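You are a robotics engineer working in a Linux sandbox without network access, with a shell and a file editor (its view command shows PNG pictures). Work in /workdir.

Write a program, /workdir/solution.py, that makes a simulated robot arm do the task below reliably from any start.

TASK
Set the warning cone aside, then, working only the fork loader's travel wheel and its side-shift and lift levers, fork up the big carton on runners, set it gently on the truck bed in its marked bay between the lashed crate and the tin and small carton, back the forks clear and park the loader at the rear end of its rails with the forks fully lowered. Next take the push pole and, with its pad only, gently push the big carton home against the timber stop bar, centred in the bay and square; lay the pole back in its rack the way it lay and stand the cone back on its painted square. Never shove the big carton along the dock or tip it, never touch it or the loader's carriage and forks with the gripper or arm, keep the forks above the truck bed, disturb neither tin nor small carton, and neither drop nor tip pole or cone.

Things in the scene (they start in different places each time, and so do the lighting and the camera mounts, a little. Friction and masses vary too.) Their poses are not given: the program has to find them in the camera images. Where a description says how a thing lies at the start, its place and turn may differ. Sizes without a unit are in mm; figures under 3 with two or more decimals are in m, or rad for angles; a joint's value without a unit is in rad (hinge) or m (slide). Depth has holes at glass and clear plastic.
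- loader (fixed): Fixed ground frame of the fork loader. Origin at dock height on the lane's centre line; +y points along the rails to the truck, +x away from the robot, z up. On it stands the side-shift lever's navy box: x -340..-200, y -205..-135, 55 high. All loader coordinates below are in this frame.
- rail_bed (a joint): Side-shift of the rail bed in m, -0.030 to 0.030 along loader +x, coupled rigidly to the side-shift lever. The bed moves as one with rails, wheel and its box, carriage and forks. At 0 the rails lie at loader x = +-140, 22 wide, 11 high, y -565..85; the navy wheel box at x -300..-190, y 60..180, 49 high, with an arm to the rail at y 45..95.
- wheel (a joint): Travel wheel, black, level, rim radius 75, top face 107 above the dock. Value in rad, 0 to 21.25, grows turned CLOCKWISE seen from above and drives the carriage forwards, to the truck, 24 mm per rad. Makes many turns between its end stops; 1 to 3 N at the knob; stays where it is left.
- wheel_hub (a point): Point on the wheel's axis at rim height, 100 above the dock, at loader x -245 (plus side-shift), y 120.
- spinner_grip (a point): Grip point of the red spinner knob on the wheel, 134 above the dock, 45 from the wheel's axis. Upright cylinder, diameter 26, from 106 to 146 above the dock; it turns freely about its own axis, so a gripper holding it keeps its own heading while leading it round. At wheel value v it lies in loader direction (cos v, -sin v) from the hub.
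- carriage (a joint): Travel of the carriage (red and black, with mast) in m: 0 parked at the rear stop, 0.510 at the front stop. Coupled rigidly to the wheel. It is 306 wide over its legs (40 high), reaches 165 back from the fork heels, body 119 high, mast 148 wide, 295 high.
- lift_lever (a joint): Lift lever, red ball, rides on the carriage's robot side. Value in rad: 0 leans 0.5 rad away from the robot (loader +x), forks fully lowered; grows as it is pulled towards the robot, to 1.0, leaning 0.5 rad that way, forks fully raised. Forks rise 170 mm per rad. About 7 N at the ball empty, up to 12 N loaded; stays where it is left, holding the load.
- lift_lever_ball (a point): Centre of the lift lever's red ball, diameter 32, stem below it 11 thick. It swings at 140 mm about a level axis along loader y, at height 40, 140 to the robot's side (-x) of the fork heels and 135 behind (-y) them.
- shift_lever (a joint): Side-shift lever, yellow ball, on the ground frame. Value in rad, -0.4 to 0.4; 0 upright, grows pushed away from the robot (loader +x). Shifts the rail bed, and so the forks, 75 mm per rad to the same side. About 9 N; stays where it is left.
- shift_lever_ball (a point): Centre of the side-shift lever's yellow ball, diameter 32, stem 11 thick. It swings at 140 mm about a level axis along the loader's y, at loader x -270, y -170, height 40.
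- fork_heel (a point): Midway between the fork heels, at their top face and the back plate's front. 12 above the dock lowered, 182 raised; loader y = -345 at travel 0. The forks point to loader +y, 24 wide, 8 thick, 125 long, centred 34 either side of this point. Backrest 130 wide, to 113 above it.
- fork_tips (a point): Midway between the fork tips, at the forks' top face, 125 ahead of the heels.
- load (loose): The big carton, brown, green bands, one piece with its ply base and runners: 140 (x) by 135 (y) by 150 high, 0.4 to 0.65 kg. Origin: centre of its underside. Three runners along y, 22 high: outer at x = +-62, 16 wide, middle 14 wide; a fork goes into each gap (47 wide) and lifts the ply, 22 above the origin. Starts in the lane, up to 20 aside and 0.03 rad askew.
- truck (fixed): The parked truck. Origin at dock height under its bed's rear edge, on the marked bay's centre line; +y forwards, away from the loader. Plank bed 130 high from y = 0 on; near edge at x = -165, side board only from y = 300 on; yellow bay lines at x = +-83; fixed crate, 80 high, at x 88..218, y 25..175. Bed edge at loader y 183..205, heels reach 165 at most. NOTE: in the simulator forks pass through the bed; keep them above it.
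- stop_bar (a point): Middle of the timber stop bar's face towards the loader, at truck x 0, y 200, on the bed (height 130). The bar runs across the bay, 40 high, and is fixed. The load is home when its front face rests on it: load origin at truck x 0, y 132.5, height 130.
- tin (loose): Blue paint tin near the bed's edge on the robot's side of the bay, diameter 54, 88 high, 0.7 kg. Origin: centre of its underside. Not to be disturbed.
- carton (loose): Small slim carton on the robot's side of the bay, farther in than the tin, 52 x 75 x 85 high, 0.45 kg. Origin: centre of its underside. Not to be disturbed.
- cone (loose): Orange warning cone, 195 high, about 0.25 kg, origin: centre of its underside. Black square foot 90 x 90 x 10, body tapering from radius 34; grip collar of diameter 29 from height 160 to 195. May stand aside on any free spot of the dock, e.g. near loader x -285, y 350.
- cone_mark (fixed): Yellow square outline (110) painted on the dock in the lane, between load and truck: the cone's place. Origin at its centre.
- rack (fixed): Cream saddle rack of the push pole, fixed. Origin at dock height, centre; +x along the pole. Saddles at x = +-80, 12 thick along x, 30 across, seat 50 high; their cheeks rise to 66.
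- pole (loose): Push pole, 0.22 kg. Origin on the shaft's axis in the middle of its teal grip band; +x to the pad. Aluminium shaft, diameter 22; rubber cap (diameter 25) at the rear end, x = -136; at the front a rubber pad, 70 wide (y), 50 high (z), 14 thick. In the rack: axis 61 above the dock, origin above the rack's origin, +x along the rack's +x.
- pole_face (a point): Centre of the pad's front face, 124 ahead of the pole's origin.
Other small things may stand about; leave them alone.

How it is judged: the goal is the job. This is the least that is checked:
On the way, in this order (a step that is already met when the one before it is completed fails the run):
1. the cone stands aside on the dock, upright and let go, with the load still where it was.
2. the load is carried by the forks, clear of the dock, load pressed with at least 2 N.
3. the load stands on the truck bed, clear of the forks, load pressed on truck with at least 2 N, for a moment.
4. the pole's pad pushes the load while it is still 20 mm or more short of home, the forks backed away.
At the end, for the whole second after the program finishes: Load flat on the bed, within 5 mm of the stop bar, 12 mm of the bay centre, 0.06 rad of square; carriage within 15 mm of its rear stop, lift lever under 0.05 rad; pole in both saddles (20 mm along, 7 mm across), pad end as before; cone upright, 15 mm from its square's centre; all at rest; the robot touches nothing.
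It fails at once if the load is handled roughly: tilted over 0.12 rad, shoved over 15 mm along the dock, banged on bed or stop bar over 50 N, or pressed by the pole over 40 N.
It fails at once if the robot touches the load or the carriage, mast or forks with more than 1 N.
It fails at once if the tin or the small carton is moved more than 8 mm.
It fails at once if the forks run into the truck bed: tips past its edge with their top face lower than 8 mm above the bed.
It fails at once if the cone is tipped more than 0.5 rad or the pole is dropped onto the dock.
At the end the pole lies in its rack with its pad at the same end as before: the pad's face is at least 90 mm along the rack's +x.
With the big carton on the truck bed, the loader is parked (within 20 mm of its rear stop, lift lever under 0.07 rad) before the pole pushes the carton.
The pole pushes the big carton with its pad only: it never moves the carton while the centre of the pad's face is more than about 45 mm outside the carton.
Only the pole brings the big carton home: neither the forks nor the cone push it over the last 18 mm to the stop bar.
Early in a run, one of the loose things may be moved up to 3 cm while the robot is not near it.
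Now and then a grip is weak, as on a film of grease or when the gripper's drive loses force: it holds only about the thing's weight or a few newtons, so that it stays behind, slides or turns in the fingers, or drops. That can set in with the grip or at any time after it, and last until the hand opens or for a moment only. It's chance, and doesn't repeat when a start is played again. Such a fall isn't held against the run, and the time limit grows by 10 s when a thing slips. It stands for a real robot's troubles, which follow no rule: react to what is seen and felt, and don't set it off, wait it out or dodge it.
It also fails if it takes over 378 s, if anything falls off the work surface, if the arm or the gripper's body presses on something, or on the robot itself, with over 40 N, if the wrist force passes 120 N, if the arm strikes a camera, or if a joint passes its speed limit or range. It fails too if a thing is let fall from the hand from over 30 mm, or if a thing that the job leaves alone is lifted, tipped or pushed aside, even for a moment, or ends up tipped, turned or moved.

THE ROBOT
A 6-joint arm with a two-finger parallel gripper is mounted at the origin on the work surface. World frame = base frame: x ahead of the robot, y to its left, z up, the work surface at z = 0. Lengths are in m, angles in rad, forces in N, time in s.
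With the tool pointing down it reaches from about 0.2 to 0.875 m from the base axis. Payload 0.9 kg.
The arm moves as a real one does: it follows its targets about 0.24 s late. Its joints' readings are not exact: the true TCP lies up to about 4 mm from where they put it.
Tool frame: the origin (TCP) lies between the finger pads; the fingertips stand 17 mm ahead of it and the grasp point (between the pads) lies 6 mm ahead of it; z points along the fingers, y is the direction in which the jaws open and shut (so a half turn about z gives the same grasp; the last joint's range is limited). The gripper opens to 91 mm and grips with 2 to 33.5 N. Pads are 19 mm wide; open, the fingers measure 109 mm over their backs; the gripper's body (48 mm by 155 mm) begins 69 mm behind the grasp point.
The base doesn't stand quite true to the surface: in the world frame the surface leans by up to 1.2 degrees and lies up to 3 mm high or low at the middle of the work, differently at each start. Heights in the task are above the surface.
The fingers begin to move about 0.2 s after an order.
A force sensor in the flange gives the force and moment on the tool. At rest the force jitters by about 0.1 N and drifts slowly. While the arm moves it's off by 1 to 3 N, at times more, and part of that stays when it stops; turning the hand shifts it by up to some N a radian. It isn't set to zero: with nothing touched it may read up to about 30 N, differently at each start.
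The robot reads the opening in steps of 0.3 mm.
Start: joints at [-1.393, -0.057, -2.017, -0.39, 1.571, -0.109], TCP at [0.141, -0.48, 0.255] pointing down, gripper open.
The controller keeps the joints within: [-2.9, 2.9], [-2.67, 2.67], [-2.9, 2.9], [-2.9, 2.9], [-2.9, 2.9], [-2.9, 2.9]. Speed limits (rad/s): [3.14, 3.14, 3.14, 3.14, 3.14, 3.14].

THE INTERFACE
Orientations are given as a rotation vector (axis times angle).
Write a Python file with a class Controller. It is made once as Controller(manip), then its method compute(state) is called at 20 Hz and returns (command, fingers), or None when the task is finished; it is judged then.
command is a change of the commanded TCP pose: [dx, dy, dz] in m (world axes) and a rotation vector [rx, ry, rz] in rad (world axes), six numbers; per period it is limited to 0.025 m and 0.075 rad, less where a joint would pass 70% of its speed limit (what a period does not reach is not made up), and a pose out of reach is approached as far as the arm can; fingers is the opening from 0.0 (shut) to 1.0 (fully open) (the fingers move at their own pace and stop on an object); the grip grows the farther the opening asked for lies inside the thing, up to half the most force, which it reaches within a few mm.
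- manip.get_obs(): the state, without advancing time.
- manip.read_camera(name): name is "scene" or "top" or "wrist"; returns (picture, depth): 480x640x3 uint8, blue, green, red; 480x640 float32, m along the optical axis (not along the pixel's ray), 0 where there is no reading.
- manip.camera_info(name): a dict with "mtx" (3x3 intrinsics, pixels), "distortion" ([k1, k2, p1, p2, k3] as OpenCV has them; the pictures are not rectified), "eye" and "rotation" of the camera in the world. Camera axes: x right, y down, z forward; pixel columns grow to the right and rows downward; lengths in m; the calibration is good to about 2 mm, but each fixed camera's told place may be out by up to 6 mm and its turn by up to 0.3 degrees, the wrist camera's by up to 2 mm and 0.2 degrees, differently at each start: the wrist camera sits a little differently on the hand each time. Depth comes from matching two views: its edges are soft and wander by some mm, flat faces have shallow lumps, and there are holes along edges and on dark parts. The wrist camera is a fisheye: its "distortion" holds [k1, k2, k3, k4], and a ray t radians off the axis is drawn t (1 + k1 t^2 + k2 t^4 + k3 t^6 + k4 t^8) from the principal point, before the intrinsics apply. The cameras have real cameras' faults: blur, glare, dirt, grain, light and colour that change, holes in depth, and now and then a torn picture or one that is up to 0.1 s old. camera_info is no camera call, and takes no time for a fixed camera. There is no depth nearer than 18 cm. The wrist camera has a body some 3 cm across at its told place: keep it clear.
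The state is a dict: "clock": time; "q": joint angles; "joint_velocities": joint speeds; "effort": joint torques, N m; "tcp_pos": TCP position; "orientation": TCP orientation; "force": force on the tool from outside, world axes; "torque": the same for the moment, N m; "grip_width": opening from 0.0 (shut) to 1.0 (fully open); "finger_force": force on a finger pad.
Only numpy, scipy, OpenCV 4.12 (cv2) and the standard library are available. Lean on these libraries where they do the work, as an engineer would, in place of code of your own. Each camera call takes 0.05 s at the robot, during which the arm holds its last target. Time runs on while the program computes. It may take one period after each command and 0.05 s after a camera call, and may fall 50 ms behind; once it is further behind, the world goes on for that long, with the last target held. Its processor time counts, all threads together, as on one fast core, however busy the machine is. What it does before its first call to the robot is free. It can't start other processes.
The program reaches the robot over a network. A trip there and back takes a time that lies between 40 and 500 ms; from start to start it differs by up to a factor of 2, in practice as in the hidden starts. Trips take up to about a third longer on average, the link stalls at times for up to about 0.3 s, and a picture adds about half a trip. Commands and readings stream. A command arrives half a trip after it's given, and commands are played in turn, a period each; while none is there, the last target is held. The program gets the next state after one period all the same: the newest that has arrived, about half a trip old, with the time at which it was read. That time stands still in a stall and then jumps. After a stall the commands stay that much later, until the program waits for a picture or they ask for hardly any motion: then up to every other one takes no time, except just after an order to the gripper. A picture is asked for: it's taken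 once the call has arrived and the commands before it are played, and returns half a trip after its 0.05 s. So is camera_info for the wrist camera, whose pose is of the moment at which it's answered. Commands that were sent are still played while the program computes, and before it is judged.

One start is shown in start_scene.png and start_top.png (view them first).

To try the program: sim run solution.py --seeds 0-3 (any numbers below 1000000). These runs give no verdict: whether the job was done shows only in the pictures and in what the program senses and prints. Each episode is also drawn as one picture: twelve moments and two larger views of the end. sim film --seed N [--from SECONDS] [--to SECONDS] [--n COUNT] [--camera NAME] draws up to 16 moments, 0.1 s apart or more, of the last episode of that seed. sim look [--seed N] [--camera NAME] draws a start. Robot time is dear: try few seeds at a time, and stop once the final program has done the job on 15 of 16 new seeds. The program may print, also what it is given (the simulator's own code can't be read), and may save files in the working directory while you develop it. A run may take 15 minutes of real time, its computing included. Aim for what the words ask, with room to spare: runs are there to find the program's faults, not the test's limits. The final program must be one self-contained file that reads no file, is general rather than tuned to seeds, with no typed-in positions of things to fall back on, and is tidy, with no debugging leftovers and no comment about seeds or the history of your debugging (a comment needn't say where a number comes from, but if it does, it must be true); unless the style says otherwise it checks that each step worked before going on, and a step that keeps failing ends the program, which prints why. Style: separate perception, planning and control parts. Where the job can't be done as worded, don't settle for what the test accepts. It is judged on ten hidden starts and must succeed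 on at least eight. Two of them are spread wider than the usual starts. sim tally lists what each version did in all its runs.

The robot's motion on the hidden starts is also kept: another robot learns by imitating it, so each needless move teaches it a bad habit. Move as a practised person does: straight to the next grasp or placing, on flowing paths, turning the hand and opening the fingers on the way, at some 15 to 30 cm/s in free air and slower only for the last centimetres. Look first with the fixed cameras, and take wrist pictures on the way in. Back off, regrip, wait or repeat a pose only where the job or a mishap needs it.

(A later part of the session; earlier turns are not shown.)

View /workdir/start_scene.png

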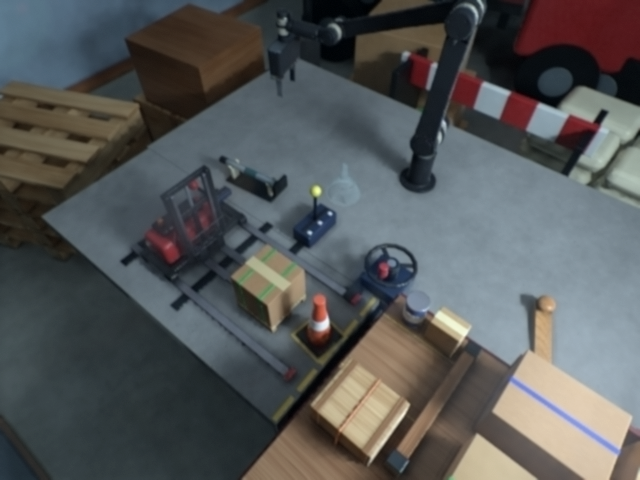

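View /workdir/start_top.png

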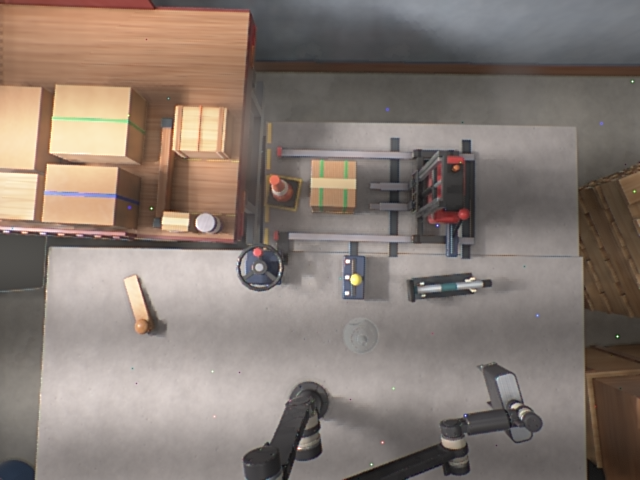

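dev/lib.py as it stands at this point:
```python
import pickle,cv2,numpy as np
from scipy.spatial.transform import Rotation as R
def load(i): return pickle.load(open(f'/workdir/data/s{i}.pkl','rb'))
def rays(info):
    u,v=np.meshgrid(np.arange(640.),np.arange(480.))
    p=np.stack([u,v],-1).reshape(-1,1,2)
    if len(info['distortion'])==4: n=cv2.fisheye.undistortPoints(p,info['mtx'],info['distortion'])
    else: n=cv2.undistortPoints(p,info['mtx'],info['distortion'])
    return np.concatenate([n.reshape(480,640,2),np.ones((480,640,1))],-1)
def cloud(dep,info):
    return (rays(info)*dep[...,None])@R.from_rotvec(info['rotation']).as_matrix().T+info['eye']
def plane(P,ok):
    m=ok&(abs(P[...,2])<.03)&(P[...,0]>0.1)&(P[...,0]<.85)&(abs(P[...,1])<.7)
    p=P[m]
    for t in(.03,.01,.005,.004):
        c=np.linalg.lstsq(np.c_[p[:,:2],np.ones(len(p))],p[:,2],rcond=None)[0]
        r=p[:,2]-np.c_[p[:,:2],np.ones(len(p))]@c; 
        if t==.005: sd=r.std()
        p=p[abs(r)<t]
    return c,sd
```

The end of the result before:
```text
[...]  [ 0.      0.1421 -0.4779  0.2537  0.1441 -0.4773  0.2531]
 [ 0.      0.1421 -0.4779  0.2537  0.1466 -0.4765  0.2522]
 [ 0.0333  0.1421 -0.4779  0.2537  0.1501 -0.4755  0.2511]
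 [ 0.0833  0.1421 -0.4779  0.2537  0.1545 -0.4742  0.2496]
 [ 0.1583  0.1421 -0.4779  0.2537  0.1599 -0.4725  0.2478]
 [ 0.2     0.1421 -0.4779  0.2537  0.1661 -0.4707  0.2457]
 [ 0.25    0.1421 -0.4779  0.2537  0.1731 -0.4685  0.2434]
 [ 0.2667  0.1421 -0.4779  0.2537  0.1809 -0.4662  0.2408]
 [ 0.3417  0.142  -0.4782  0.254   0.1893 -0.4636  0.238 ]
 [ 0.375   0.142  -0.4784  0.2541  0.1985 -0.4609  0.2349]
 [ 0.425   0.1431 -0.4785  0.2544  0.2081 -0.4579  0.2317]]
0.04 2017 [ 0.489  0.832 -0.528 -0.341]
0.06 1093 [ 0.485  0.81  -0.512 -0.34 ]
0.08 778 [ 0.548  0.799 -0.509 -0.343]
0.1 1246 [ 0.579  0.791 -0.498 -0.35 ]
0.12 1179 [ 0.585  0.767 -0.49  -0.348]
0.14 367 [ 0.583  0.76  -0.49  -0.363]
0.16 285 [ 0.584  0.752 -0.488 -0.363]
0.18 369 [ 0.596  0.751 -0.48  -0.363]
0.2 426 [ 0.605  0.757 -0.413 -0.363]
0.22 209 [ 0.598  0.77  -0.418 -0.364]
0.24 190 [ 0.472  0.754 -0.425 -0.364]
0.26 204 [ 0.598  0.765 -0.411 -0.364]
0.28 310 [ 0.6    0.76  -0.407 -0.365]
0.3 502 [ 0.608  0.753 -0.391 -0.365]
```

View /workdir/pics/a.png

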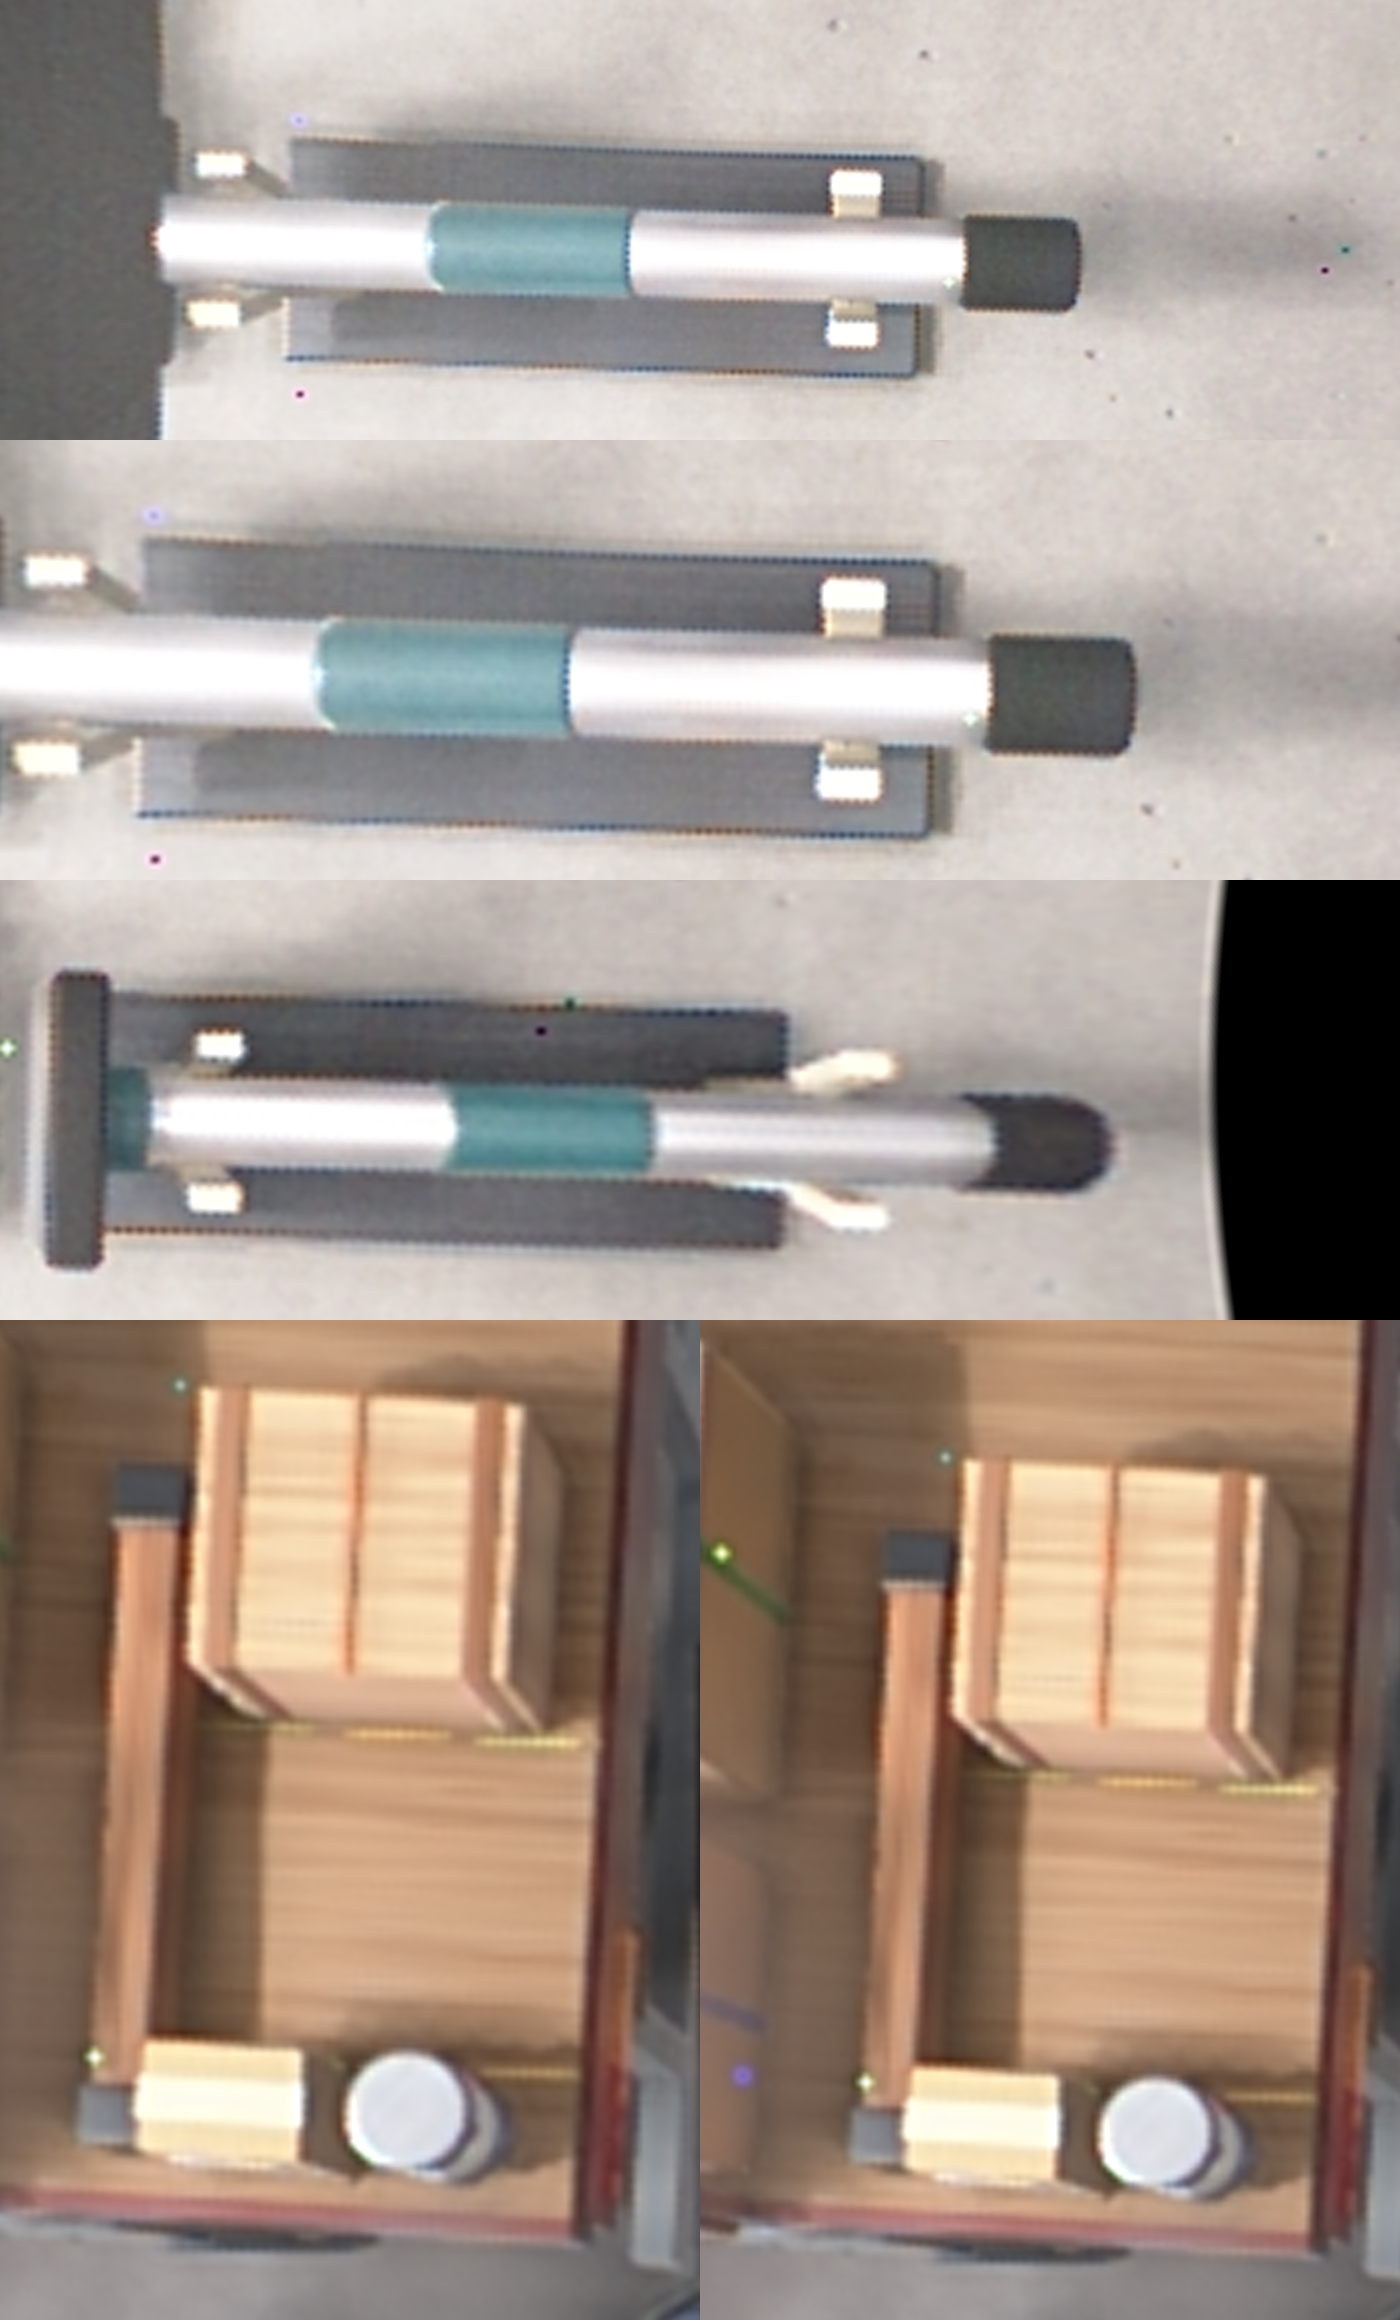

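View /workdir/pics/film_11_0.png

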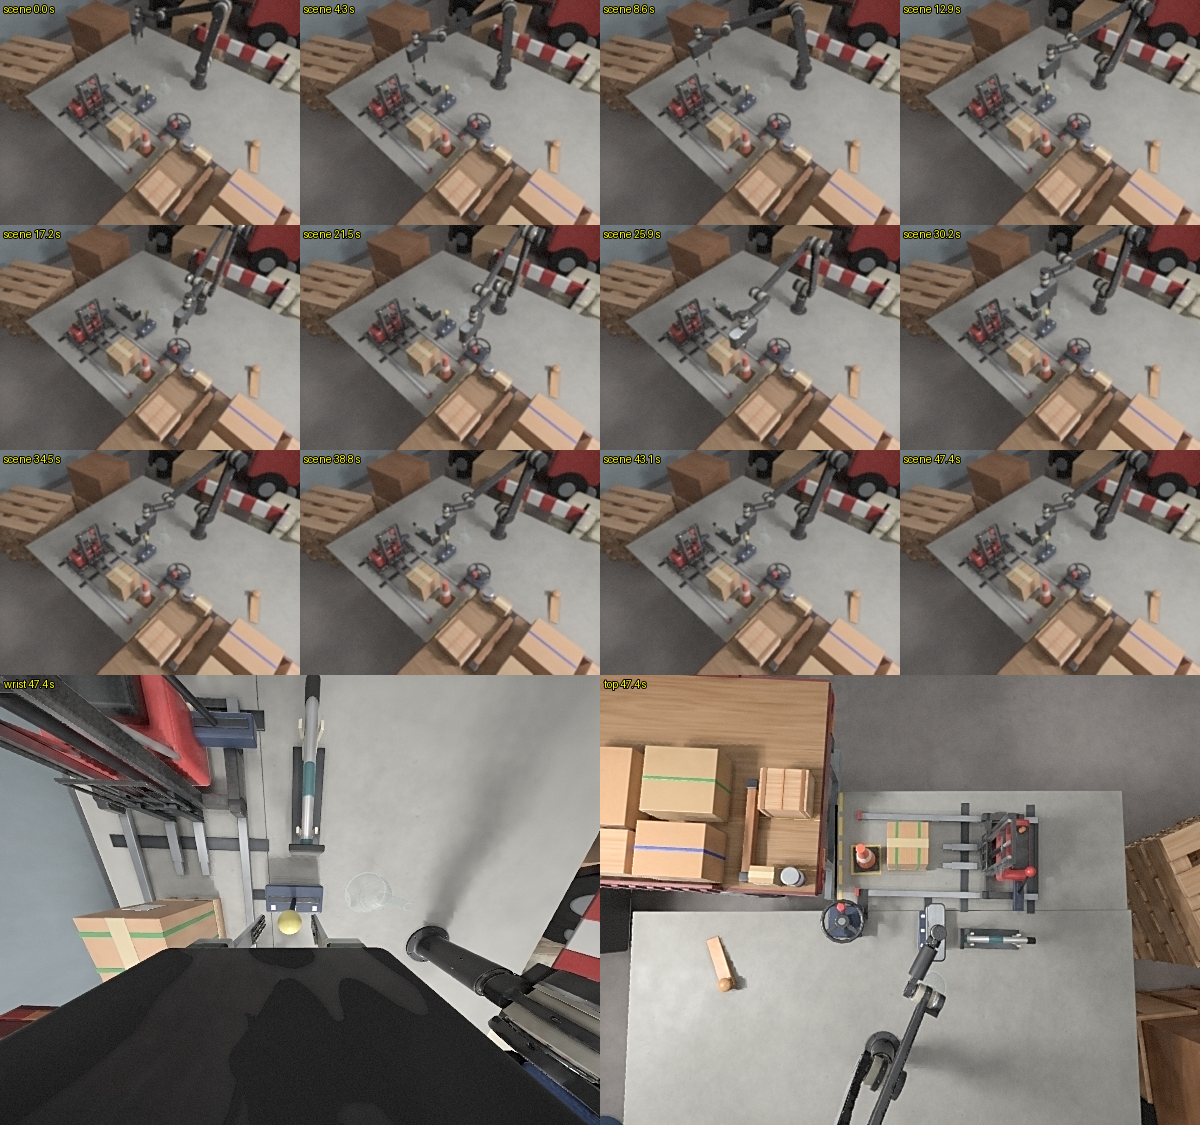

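```bash
cd /workdir; mkdir -p parts; cat > parts/1_head.py <<'E'
"""Load a carton onto a truck with a hand-worked fork loader, then push it home with a pole.

Parts: scene model, perception (pictures -> poses), planning (poses -> paths),
control (paths -> commands) and the job that ties them together.

Positions are in the dock frame: the world frame tilted so that the dock is z = 0.
Units are m, rad, N and s.
"""
from dataclasses import dataclass

import cv2
import numpy as np
from scipy import ndimage, optimize
from scipy.spatial.transform import Rotation

# ======================================================================================
# Scene model
# ======================================================================================

PERIOD = 0.05
JAW_SPAN = 0.091
GRASP_AHEAD = 0.006
UP = np.array([0.0, 0.0, 1.0])

# The loader. Its "lane" frame is the loader frame moved along with the side-shift.
RAIL_X, RAIL_HALF, RAIL_TOP = 0.140, 0.011, 0.011
HUB = np.array([-0.245, 0.120])
RIM_RADIUS, RIM_HALF, RIM_HEIGHT = 0.075, 0.007, 0.100
CRANK, KNOB_WIDTH, KNOB_GRIP, KNOB_TOP = 0.045, 0.026, 0.134, 0.146
TRAVEL_PER_RAD, WHEEL_END = 0.024, 21.25
HEEL_Y, FORK_LOW, LIFT_PER_RAD = -0.345, 0.012, 0.170
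LEVER_ARM, PIVOT_HEIGHT, BALL_RADIUS = 0.140, 0.040, 0.016
LIFT_PIVOT, LIFT_LEAN = np.array([-0.140, -0.135]), 0.5
SHIFT_PIVOT, SHIFT_PER_RAD, SHIFT_END = np.array([-0.270, -0.170]), 0.075, 0.4
SHIFT_BOX, SHIFT_BOX_TOP = np.array([0.140, 0.070]), 0.055

LOAD_SIZE, LOAD_HEIGHT, RUNNER_HEIGHT = np.array([0.140, 0.135]), 0.150, 0.022
BED_HEIGHT, BED_NEAR_X, BAR_Y, BAR_TOP = 0.130, -0.165, 0.200, 0.170
CRATE_CENTRE, CRATE_SIZE, CRATE_TOP = np.array([0.153, 0.100]), np.array([0.130, 0.150]), 0.210
HOME_Y = BAR_Y - LOAD_SIZE[1] / 2

CONE_TOP, CONE_GRIP, COLLAR_WIDTH, MARK_SIDE = 0.195, 0.174, 0.029, 0.110
POLE_AXIS, POLE_WIDTH, POLE_REAR, POLE_FACE, BAND_HALF = 0.061, 0.022, -0.136, 0.124, 0.025
RACK_PLATE, RACK_PLATE_TOP = np.array([0.200, 0.068]), 0.005


class JobError(Exception):
    """A step cannot be done."""


class NotSeen(JobError):
    """A picture does not show what was looked for."""


def wrap(angle, period=2 * np.pi):
    return (angle + period / 2) % period - period / 2


def bearing(vector):
    return np.arctan2(vector[1], vector[0])


def at_height(point, height):
    return np.array([point[0], point[1], height])


@dataclass(frozen=True)
class Frame:
    """A place and a turn on the dock."""
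    xy: np.ndarray
    yaw: float = 0.0

    @property
    def axes(self):
        c, s = np.cos(self.yaw), np.sin(self.yaw)
        return np.array([[c, s], [-s, c]])

    def outer(self, local):
        points = np.array(local, float)
        points[..., :2] = points[..., :2] @ self.axes + self.xy
        return points

    def local(self, outer):
        points = np.array(outer, float)
        points[..., :2] = (points[..., :2] - self.xy) @ self.axes.T
        return points

    def moved(self, dx, dy, turn=0.0):
        return Frame(self.outer([dx, dy]), self.yaw + turn)

    def offset(self, by):
        return Frame(self.xy + by[:2], self.yaw)


E
cat > parts/2_perc.py <<'E'
# ======================================================================================
# Perception: depth finds a thing, the sharper colour edges then place it exactly
# ======================================================================================

class Lens:
    """Maps between pixels and rays."""

    def __init__(self, info):
        self.matrix = np.array(info["mtx"], float)
        self.distortion = np.array(info["distortion"], float)
        self.model = cv2.fisheye if len(self.distortion) == 4 else cv2
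        pixels = np.stack(np.meshgrid(np.arange(640.0), np.arange(480.0)), -1).reshape(-1, 1, 2)
        flat = self.model.undistortPoints(pixels, self.matrix, self.distortion)
        self.rays = np.dstack([flat.reshape(480, 640, 2), np.ones((480, 640))]).astype(np.float32)

    def project(self, points):
        zero = np.zeros(3)
        pixels = self.model.projectPoints(points.reshape(-1, 1, 3), zero, zero,
                                          self.matrix, self.distortion)[0]
        return pixels.reshape(points.shape[:-1] + (2,)).astype(np.float32)


class View:
    """One picture with its point cloud, given the camera's rotation and place."""

    def __init__(self, lens, picture, depth, rotation, eye):
        self.lens, self.rotation, self.eye = lens, rotation.as_matrix(), np.array(eye, float)
        self.lab = cv2.cvtColor(picture, cv2.COLOR_BGR2Lab).astype(np.float32)
        depth = np.where(depth > 0, depth, np.nan).astype(np.float32)
        self.points = cv2.transform(lens.rays * depth[..., None], np.c_[self.rotation, self.eye])
        self.height = self.points[..., 2]

    def level(self):
        """Put the dock under the camera at height 0; return the height it had."""
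        points = self.points[::4, ::4].reshape(-1, 3)
        below = np.linalg.norm(points[:, :2] - self.eye[:2], axis=1) < 0.25
        heights = points[below & (np.abs(points[:, 2]) < 0.025), 2]
        if len(heights) < 200:
            raise NotSeen("the dock is not in view")
        floor = np.median(heights[np.abs(heights - np.percentile(heights, 35)) < 0.003])
        self.height -= floor
        self.eye[2] -= floor
        return float(floor)

    def sample(self, image, points):
        """The image's values where an (n, m, 3) array of points appears in it."""
        pixels = self.lens.project((points - self.eye) @ self.rotation)
        return cv2.remap(image, pixels, None, cv2.INTER_LINEAR, borderMode=cv2.BORDER_REPLICATE)

    def near(self, centre, radius, low, high):
        """The points inside an upright cylinder."""
        points = self.points[(self.height > low) & (self.height < high)]
        return points[np.linalg.norm(points[:, :2] - centre[:2], axis=1) < radius]

    def patches(self, low, high, mask=True, least=20):
        """The points of each connected patch between two heights."""
        band = ((self.height > low) & (self.height < high) & mask).astype(np.uint8)
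        solid = cv2.medianBlur(band, 3)
        count, labels, stats, _ = cv2.connectedComponentsWithStats(solid, connectivity=4)
        for label in range(1, count):
            x, y, w, h, area = stats[label]
            if area >= least:
                box = np.s_[y:y + h, x:x + w]
                yield self.points[box][(labels[box] == label) & (band[box] > 0)]


def find_dock(view):
    """Rotation and origin of the dock frame, from a view in world coordinates."""
    points = view.points[::4, ::4].reshape(-1, 3).astype(float)
    points = points[(np.abs(points[:, 2]) < 0.04) & (np.linalg.norm(points[:, :2], axis=1) < 0.9)]
    if len(points) < 1000:
        raise NotSeen("the dock is not in view")
    design = np.c_[points[:, :2], np.ones(len(points))]
    keep = np.ones(len(points), bool)
    for tolerance in (0.012, 0.006, 0.004, 0.004):
        plane = np.linalg.lstsq(design[keep], points[keep, 2], rcond=None)[0]
        keep = np.abs(design @ plane - points[:, 2]) < tolerance
    return Rotation.from_rotvec([plane[1], -plane[0], 0.0]), plane[2] * UP


def line(start, end, height):
    """An edge as rows of (x, y, z, normal x, normal y, length), one for each short piece."""
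    start, along = np.array(start), np.subtract(end, start)
    length = np.linalg.norm(along)
    count = max(1, round(length / 0.025))
    return np.array([[*(start + along * (i + 0.5) / count), height,
                      along[1] / length, -along[0] / length, length / count] for i in range(count)])


def rectangle(centre, size, height):
    corners = centre + np.array([[-1, -1], [1, -1], [1, 1], [-1, 1]]) * size / 2
    return np.vstack([line(corners[i - 1], corners[i], height) for i in range(4)])


def circle(radius, height, count=24):
    return np.array([[radius * np.cos(a), radius * np.sin(a), height, np.cos(a), np.sin(a),
                      2 * np.pi * radius / count] for a in np.arange(count) * 2 * np.pi / count])


def rail_edges(rear, front):
    return np.vstack([line((x + side, rear), (x + side, front), RAIL_TOP)
                      for x in (-RAIL_X, RAIL_X) for side in (-RAIL_HALF, RAIL_HALF)])


RIM_EDGES = np.vstack([circle(RIM_RADIUS + side, RIM_HEIGHT) for side in (-RIM_HALF, RIM_HALF)])
BOX_EDGES = rectangle(0, SHIFT_BOX, SHIFT_BOX_TOP)
RACK_EDGES = rectangle(0, RACK_PLATE, RACK_PLATE_TOP)
LOAD_EDGES = np.vstack(  # the lid and the tape along its middle
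    [rectangle(0, LOAD_SIZE, LOAD_HEIGHT)]
    + [line((x, -0.06), (x, 0.06), LOAD_HEIGHT) for x in (-0.016, 0.016)])
TRUCK_EDGES = np.vstack(  # the crate's lid, two edges of the bed and the stop bar's top
    [rectangle(CRATE_CENTRE, CRATE_SIZE, CRATE_TOP),
     line((BED_NEAR_X, 0), (0.35, 0), BED_HEIGHT),
     line((BED_NEAR_X, 0), (BED_NEAR_X, 0.28), BED_HEIGHT)]
    + [line((-0.08, y), (0.08, y), BAR_TOP) for y in (BAR_Y, BAR_Y + 0.024)])
POLE_EDGES = np.vstack(  # the shaft's sides, the ends of the grip band and of the cap
    [line((-0.105, y), (0.07, y), POLE_AXIS) for y in (-POLE_WIDTH / 2, POLE_WIDTH / 2)]
    + [line((x, -0.006), (x, 0.006), POLE_AXIS + POLE_WIDTH / 2)
       for x in (POLE_REAR, -0.108, -BAND_HALF, BAND_HALF)])


def fit_edges(view, guess, edges, reach=0.006, turn=0.04):
    """The frame near guess that lays a thing's edges on the picture's colour edges."""
    step = 0.0005
    normals = edges[:, 3:5]
    lever = edges[:, 0] * normals[:, 1] - edges[:, 1] * normals[:, 0]
    half = int((reach + 0.006) / step)
    across = np.arange(-half, half + 1)[:, None, None] * step * normals
    along = np.linspace(-0.4, 0.4, 5)[:, None, None, None] * edges[:, 5:] * normals[:, ::-1] * [-1, 1]
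    flat = edges[:, :2] + across + along
    points = np.concatenate([flat, np.broadcast_to(edges[:, 2:3], flat.shape[:-1] + (1,))], -1)
    colours = view.sample(view.lab, guess.outer(points).reshape(-1, len(edges), 3))
    profiles = colours.reshape(points.shape).mean(0)
    pixel = np.linalg.norm(view.eye - at_height(guess.xy, edges[0, 2])) / view.lens.matrix[0, 0]
    slope = ndimage.gaussian_filter1d(profiles, 0.5 * pixel / step, axis=0, order=1, mode="nearest")
    strength = np.linalg.norm(slope * [1, 2, 2], axis=2) * pixel / step
    strength /= strength.max(0) + 8.0

    best, span = np.zeros(3), np.array([reach, reach, turn])
    count = max(9, int(2 * reach / 0.0015) | 1)
    for _ in range(3):
        axes = [np.linspace(-1, 1, n) * s + b for n, s, b in zip((count, count, 11), span, best)]
        trials = np.stack(np.meshgrid(*axes), -1).reshape(-1, 3)
        rows = trials @ np.c_[normals, lever].T / step + half
        columns = np.broadcast_to(np.arange(len(edges)), rows.shape)
        scores = cv2.remap(strength.astype(np.float32), columns.astype(np.float32),
                           rows.astype(np.float32), cv2.INTER_LINEAR).mean(1)
        best = trials[np.argmax(scores - 0.01 * ((trials[:, :2] / reach) ** 2).sum(1))]
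        span, count = span * [2.5 / count, 2.5 / count, 0.25], 9
    return guess.moved(*best)


def find_lid(view, size, height, yaw, name, tolerance=0.009, guess=None):
    """Rough frame of a level rectangle of known size and height, turned about as yaw."""
    found = []
    for points in view.patches(height - tolerance, height + tolerance, least=300):
        flat = points[np.abs(points[:, 2] - np.median(points[:, 2])) < 0.005, :2]
        centre, sides, degrees = cv2.minAreaRect(flat)
        misfit = np.abs(np.sort(sides) - np.sort(size)).max()
        if misfit < 0.022 and (guess is None or np.linalg.norm(centre - guess) < 0.12):
            turn = wrap(np.radians(degrees) - yaw, np.pi / 2)
            found.append((misfit, Frame(np.array(centre), yaw + turn)))
    if not found:
        raise NotSeen(f"the {name} is not seen where it should be")
    return min(found, key=lambda item: item[0])[1]


def fit_round(points, guess, radius):
    """Centre of the circle or sphere of that radius through the points."""
    points = points[::max(1, len(points) // 400)]
    return optimize.least_squares(lambda centre: np.linalg.norm(points - centre, axis=1) - radius,
                                  guess, loss="soft_l1", f_scale=0.002).x


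def find_hub(view, guess=None):
    """The wheel's axis; without a guess the whole dock is searched for its rim."""
    if guess is None:
        cell, bins = 0.005, np.arange(-1.0, 1.0, 0.005)
        points = view.near(np.zeros(2), 1.0, RIM_HEIGHT - 0.008, RIM_HEIGHT + 0.014)
        grid = (np.histogram2d(points[:, 0], points[:, 1], bins)[0] > 0).astype(np.float32)
        off_rim = np.abs(np.hypot(*np.mgrid[-21:22, -21:22]) * cell - RIM_RADIUS)
        rim, beside = off_rim < 0.005, (off_rim > 0.015) & (off_rim < 0.03)
        match = cv2.filter2D(grid, -1, rim / rim.sum() - beside / beside.sum())
        if match.max() < 0.35:
            raise NotSeen("the travel wheel is not seen")
        guess = bins[list(np.unravel_index(match.argmax(), match.shape))] + cell / 2
    return fit_edges(view, Frame(guess), RIM_EDGES, reach=0.010, turn=0.0).xy


def find_lane(view, guess):
    """The lane frame, from the wheel and the rails."""
    hub = find_hub(view, guess.outer(HUB))
    yaws = guess.yaw + np.linspace(-0.1, 0.1, 81)
    gaps = np.array([-0.022, -0.005, 0.005, 0.022])
    probes = np.array([[x + gap - HUB[0], y - HUB[1], RAIL_TOP] for x in (-RAIL_X, RAIL_X)
                       for y in np.arange(-0.55, 0.04, 0.01) for gap in gaps])
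    heights = view.sample(view.height, np.array([Frame(hub, yaw).outer(probes) for yaw in yaws]))
    ridges = np.clip(heights, -0.005, 0.015).reshape(len(yaws), -1, 4) @ np.array([-1, 1, 1, -1]) / 2
    scores = ndimage.gaussian_filter1d(np.nan_to_num(ridges).mean(1), 2)
    if scores.max() < 0.002:
        raise NotSeen("the rails are not seen")
    rough = Frame(hub, yaws[scores.argmax()]).moved(*-HUB)
    lane = fit_edges(view, rough, rail_edges(-0.32, 0.04), reach=0.004, turn=0.015)
    return lane.moved(0, lane.local(hub)[1] - HUB[1])


def find_ball(view, guess, radius):
    """Centre of the lever ball within radius of guess."""
    points = view.near(guess, radius + BALL_RADIUS, 0.155, 0.205)
    if len(points) < 25:
        raise NotSeen("a lever's ball is not seen")
    cap = points[points[:, 2] > np.percentile(points[:, 2], 90) - 0.018]
    ball = fit_round(cap, np.median(cap, 0) - 0.012 * UP, BALL_RADIUS)
    if np.median(np.abs(np.linalg.norm(cap - ball, axis=1) - BALL_RADIUS)) > 0.003:
        raise NotSeen("a lever's ball is not seen clearly")
    return ball


def find_post(view, guess, radius, top, width, name):
    """Axis of an upright cylinder within radius of guess."""
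    points = view.near(guess, radius + width / 2, top - 0.006, top + 0.008)
    if len(points) >= 15:
        middle = np.median(points, 0)
        points = points[(np.abs(points[:, 2] - middle[2]) < 0.003)
                        & (np.linalg.norm(points - middle, axis=1) < width)]
    if len(points) >= 15:
        centre, size = cv2.minEnclosingCircle(np.ascontiguousarray(points[:, :2]))
        if abs(2 * size - width) < 0.008:
            return np.array(centre)
    raise NotSeen(f"the {name} is not seen")


def find_loader(view):
    """The lane frame and the side-shift."""
    hub = find_hub(view)
    box = find_lid(view, SHIFT_BOX, SHIFT_BOX_TOP, 0.0, "side-shift box")
    yaw = box.yaw + round((bearing(hub - box.xy) - box.yaw) / (np.pi / 2) - 1) * np.pi / 2
    lane = find_lane(view, Frame(hub, yaw).moved(*-HUB))
    box = fit_edges(view, Frame(box.xy, lane.yaw), BOX_EDGES, turn=0.0)
    shift, misfit = SHIFT_PIVOT - lane.local(box.xy)
    if abs(misfit) > 0.006 or abs(shift) > 0.036:
        raise NotSeen("the loader's parts do not fit together")
    return lane, shift


def find_truck(view, lane):
    crate = find_lid(view, CRATE_SIZE, CRATE_TOP, lane.yaw, "crate")
    rough = fit_edges(view, crate, rectangle(0, CRATE_SIZE, CRATE_TOP), turn=0.08)
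    return fit_edges(view, rough.moved(*-CRATE_CENTRE), TRUCK_EDGES, reach=0.005, turn=0.03)


def find_load(view, guess, underside):
    """The load near guess, its underside at that height."""
    rough = find_lid(view, LOAD_SIZE, underside + LOAD_HEIGHT, guess.yaw, "big carton", guess=guess.xy)
    return fit_edges(view, rough, LOAD_EDGES + [0, 0, underside, 0, 0, 0], turn=0.07)


def find_cone(view):
    """Axis of the upright cone: an orange top of the right height over a wide orange body."""
    orange = (view.lab[..., 1] > 138) & (view.lab[..., 2] > 136)
    body = view.points[orange & (view.height > 0.02) & (view.height < 0.15)]
    best, most = None, 30
    for points in view.patches(CONE_TOP - 0.008, CONE_TOP + 0.010):
        centre = np.median(points[:, :2], 0).astype(float)
        support = (np.linalg.norm(body[:, :2] - centre, axis=1) < 0.037).sum()
        if np.ptp(points[:, :2], axis=0).max() < 0.045 and support > most:
            best, most = centre, support
    if best is None:
        raise NotSeen("the cone is not seen standing")
    return best


def find_mark(view, guess):
    """Centre of the yellow square near guess."""
    cell = 0.002
    axis = np.arange(-60, 61) * cell
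    grid = np.stack(np.meshgrid(axis, axis, [0.0], indexing="ij"), -1)[:, :, 0]
    yellow = view.sample(view.lab, guess.outer(grid))[..., 2]
    thin = np.minimum(cv2.morphologyEx(yellow, cv2.MORPH_TOPHAT, np.ones((7, 7))), 15)
    found = []
    for yaw in np.arange(-np.pi / 4, np.pi / 4, 0.04):
        inside = np.abs(Frame(np.zeros(2), yaw).local(grid[22:-22, 22:-22, :2])).max(-1)
        outline = np.exp(-((inside - MARK_SIDE / 2) / 0.004) ** 2).astype(np.float32)
        _, score, _, (column, row) = cv2.minMaxLoc(cv2.matchTemplate(thin, outline, cv2.TM_CCOEFF_NORMED))
        found.append((score, (row - 22) * cell, (column - 22) * cell, yaw))
    score, *place = max(found)
    if score < 0.3:
        raise NotSeen("the cone's square is not seen")
    return guess.moved(*place)


def find_pole(view):
    """Frame of the pole in its rack."""
    for points in view.patches(POLE_AXIS - 0.012, POLE_AXIS + 0.035, least=200):
        centre, sides, _ = cv2.minAreaRect(np.ascontiguousarray(points[:, :2]))
        if abs(max(sides) - (POLE_FACE - POLE_REAR)) < 0.022 and 0.05 < min(sides) < 0.09:
            direction = cv2.fitLine(np.ascontiguousarray(points[:, :2]), cv2.DIST_L2, 0, 0.01, 0.01).ravel()
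            frame = Frame(direction[2:].astype(float), float(bearing(direction)))
            along, across = frame.local(points[:, :2]).T
            if np.median(along[np.abs(across) > 0.024]) < 0:
                frame, along = frame.moved(0, 0, np.pi), -along
            rough = frame.moved((along.max() + along.min() - POLE_FACE - POLE_REAR) / 2, 0)
            return Frame(rough.xy, wrap(rough.yaw))
    raise NotSeen("the pole is not seen in its rack")


E
cat > dev/tp.py <<'E'
import sys,time;sys.path.insert(0,'/workdir')
from lib import load,pickle
exec(open('parts/1_head.py').read()+open('parts/2_perc.py').read())
np.set_printoptions(precision=1,suppress=True,linewidth=220)
def mk(pic,info,dock=None,lens=None):
    lens=lens or Lens(info);r=Rotation.from_rotvec(info['rotation'])
    if dock is None: dock=find_dock(View(lens,*pic,r,info['eye']))
    return View(lens,*pic,dock[0].inv()*r,dock[0].inv().apply(info['eye']-dock[1])),dock
def rel(a,b): return np.r_[a.local(b.xy),b.yaw-a.yaw]*1000
O=Frame(np.zeros(2))
if __name__=='__main__':
  for i in range(10):
    d=load(i);lens=Lens(d['top_info'])
    for k,pic in enumerate(d['top']):
      try:
        t=time.process_time();v,dock=mk(pic,d['top_info'],lens=lens)
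        lane,s=find_loader(v);ld=find_load(v,lane.moved(0,-.08),0);tr=find_truck(v,lane);c=find_cone(v);p=find_pole(v)
        sb=lane.local(find_ball(v,lane.outer(SHIFT_PIVOT-[s,0]),.06));lb=lane.local(find_ball(v,lane.outer([-.073,-.48]),.02))
        print(i,'lane',rel(O,lane),'s %.1f %.1f'%(s*1e3,75*np.arcsin((sb[0]+.27+s)/.14)),'hub %.1f'%(lane.local(find_hub(v))[0]*1e3),'lb',lb*1e3,'load',rel(lane,ld),'tr',rel(lane,tr),'cone',lane.local(c)*1e3,'pole',rel(lane,p),end=' ')
        print('mark',rel(lane,find_mark(v,Frame(c,lane.yaw))),'%.2f'%(time.process_time()-t))
      except NotSeen as e: print(i,e)
    try:
      v,_=mk(d['scene'][0],d['scene_info']);lane,s=find_loader(v);print('   scene s %.1f'%(s*1e3),rel(lane,find_load(v,lane.moved(0,-.08),0)),rel(lane,find_truck(v,lane)))
    except NotSeen as e: print(i,e)
E
python3 dev/tp.py
```

```text
0 the rails are not seen
0 the rails are not seen
0 the rails are not seen
0 the travel wheel is not seen
1 the travel wheel is not seen
1 the loader's parts do not fit together
1 the travel wheel is not seen
   scene s -22.4 [  14.6 -117.4  -16.9] [ 26.7 179.6 -11.1]
2 the travel wheel is not seen
2 the travel wheel is not seen
2 the travel wheel is not seen
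2 the travel wheel is not seen
3 the rails are not seen
3 the rails are not seen
3 the loader's parts do not fit together
3 the travel wheel is not seen
4 the travel wheel is not seen
4 the travel wheel is not seen
4 the travel wheel is not seen
4 the travel wheel is not seen
5 the rails are not seen
5 the rails are not seen
5 the rails are not seen
5 the travel wheel is not seen
6 the rails are not seen
6 the rails are not seen
6 the rails are not seen
   scene s 16.5 [ -3.4 -97.    0.6] [-21.9 192.3  30.1]
7 the travel wheel is not seen
7 the rails are not seen
7 the loader's parts do not fit together
7 the travel wheel is not seen
8 the rails are not seen
8 the travel wheel is not seen
8 the travel wheel is not seen
8 the travel wheel is not seen
9 the rails are not seen
9 the loader's parts do not fit together
9 the travel wheel is not seen
   scene s -20.1 [ 25.1 -83.2  26.3] [  4.1 198.5 -23.3]
```

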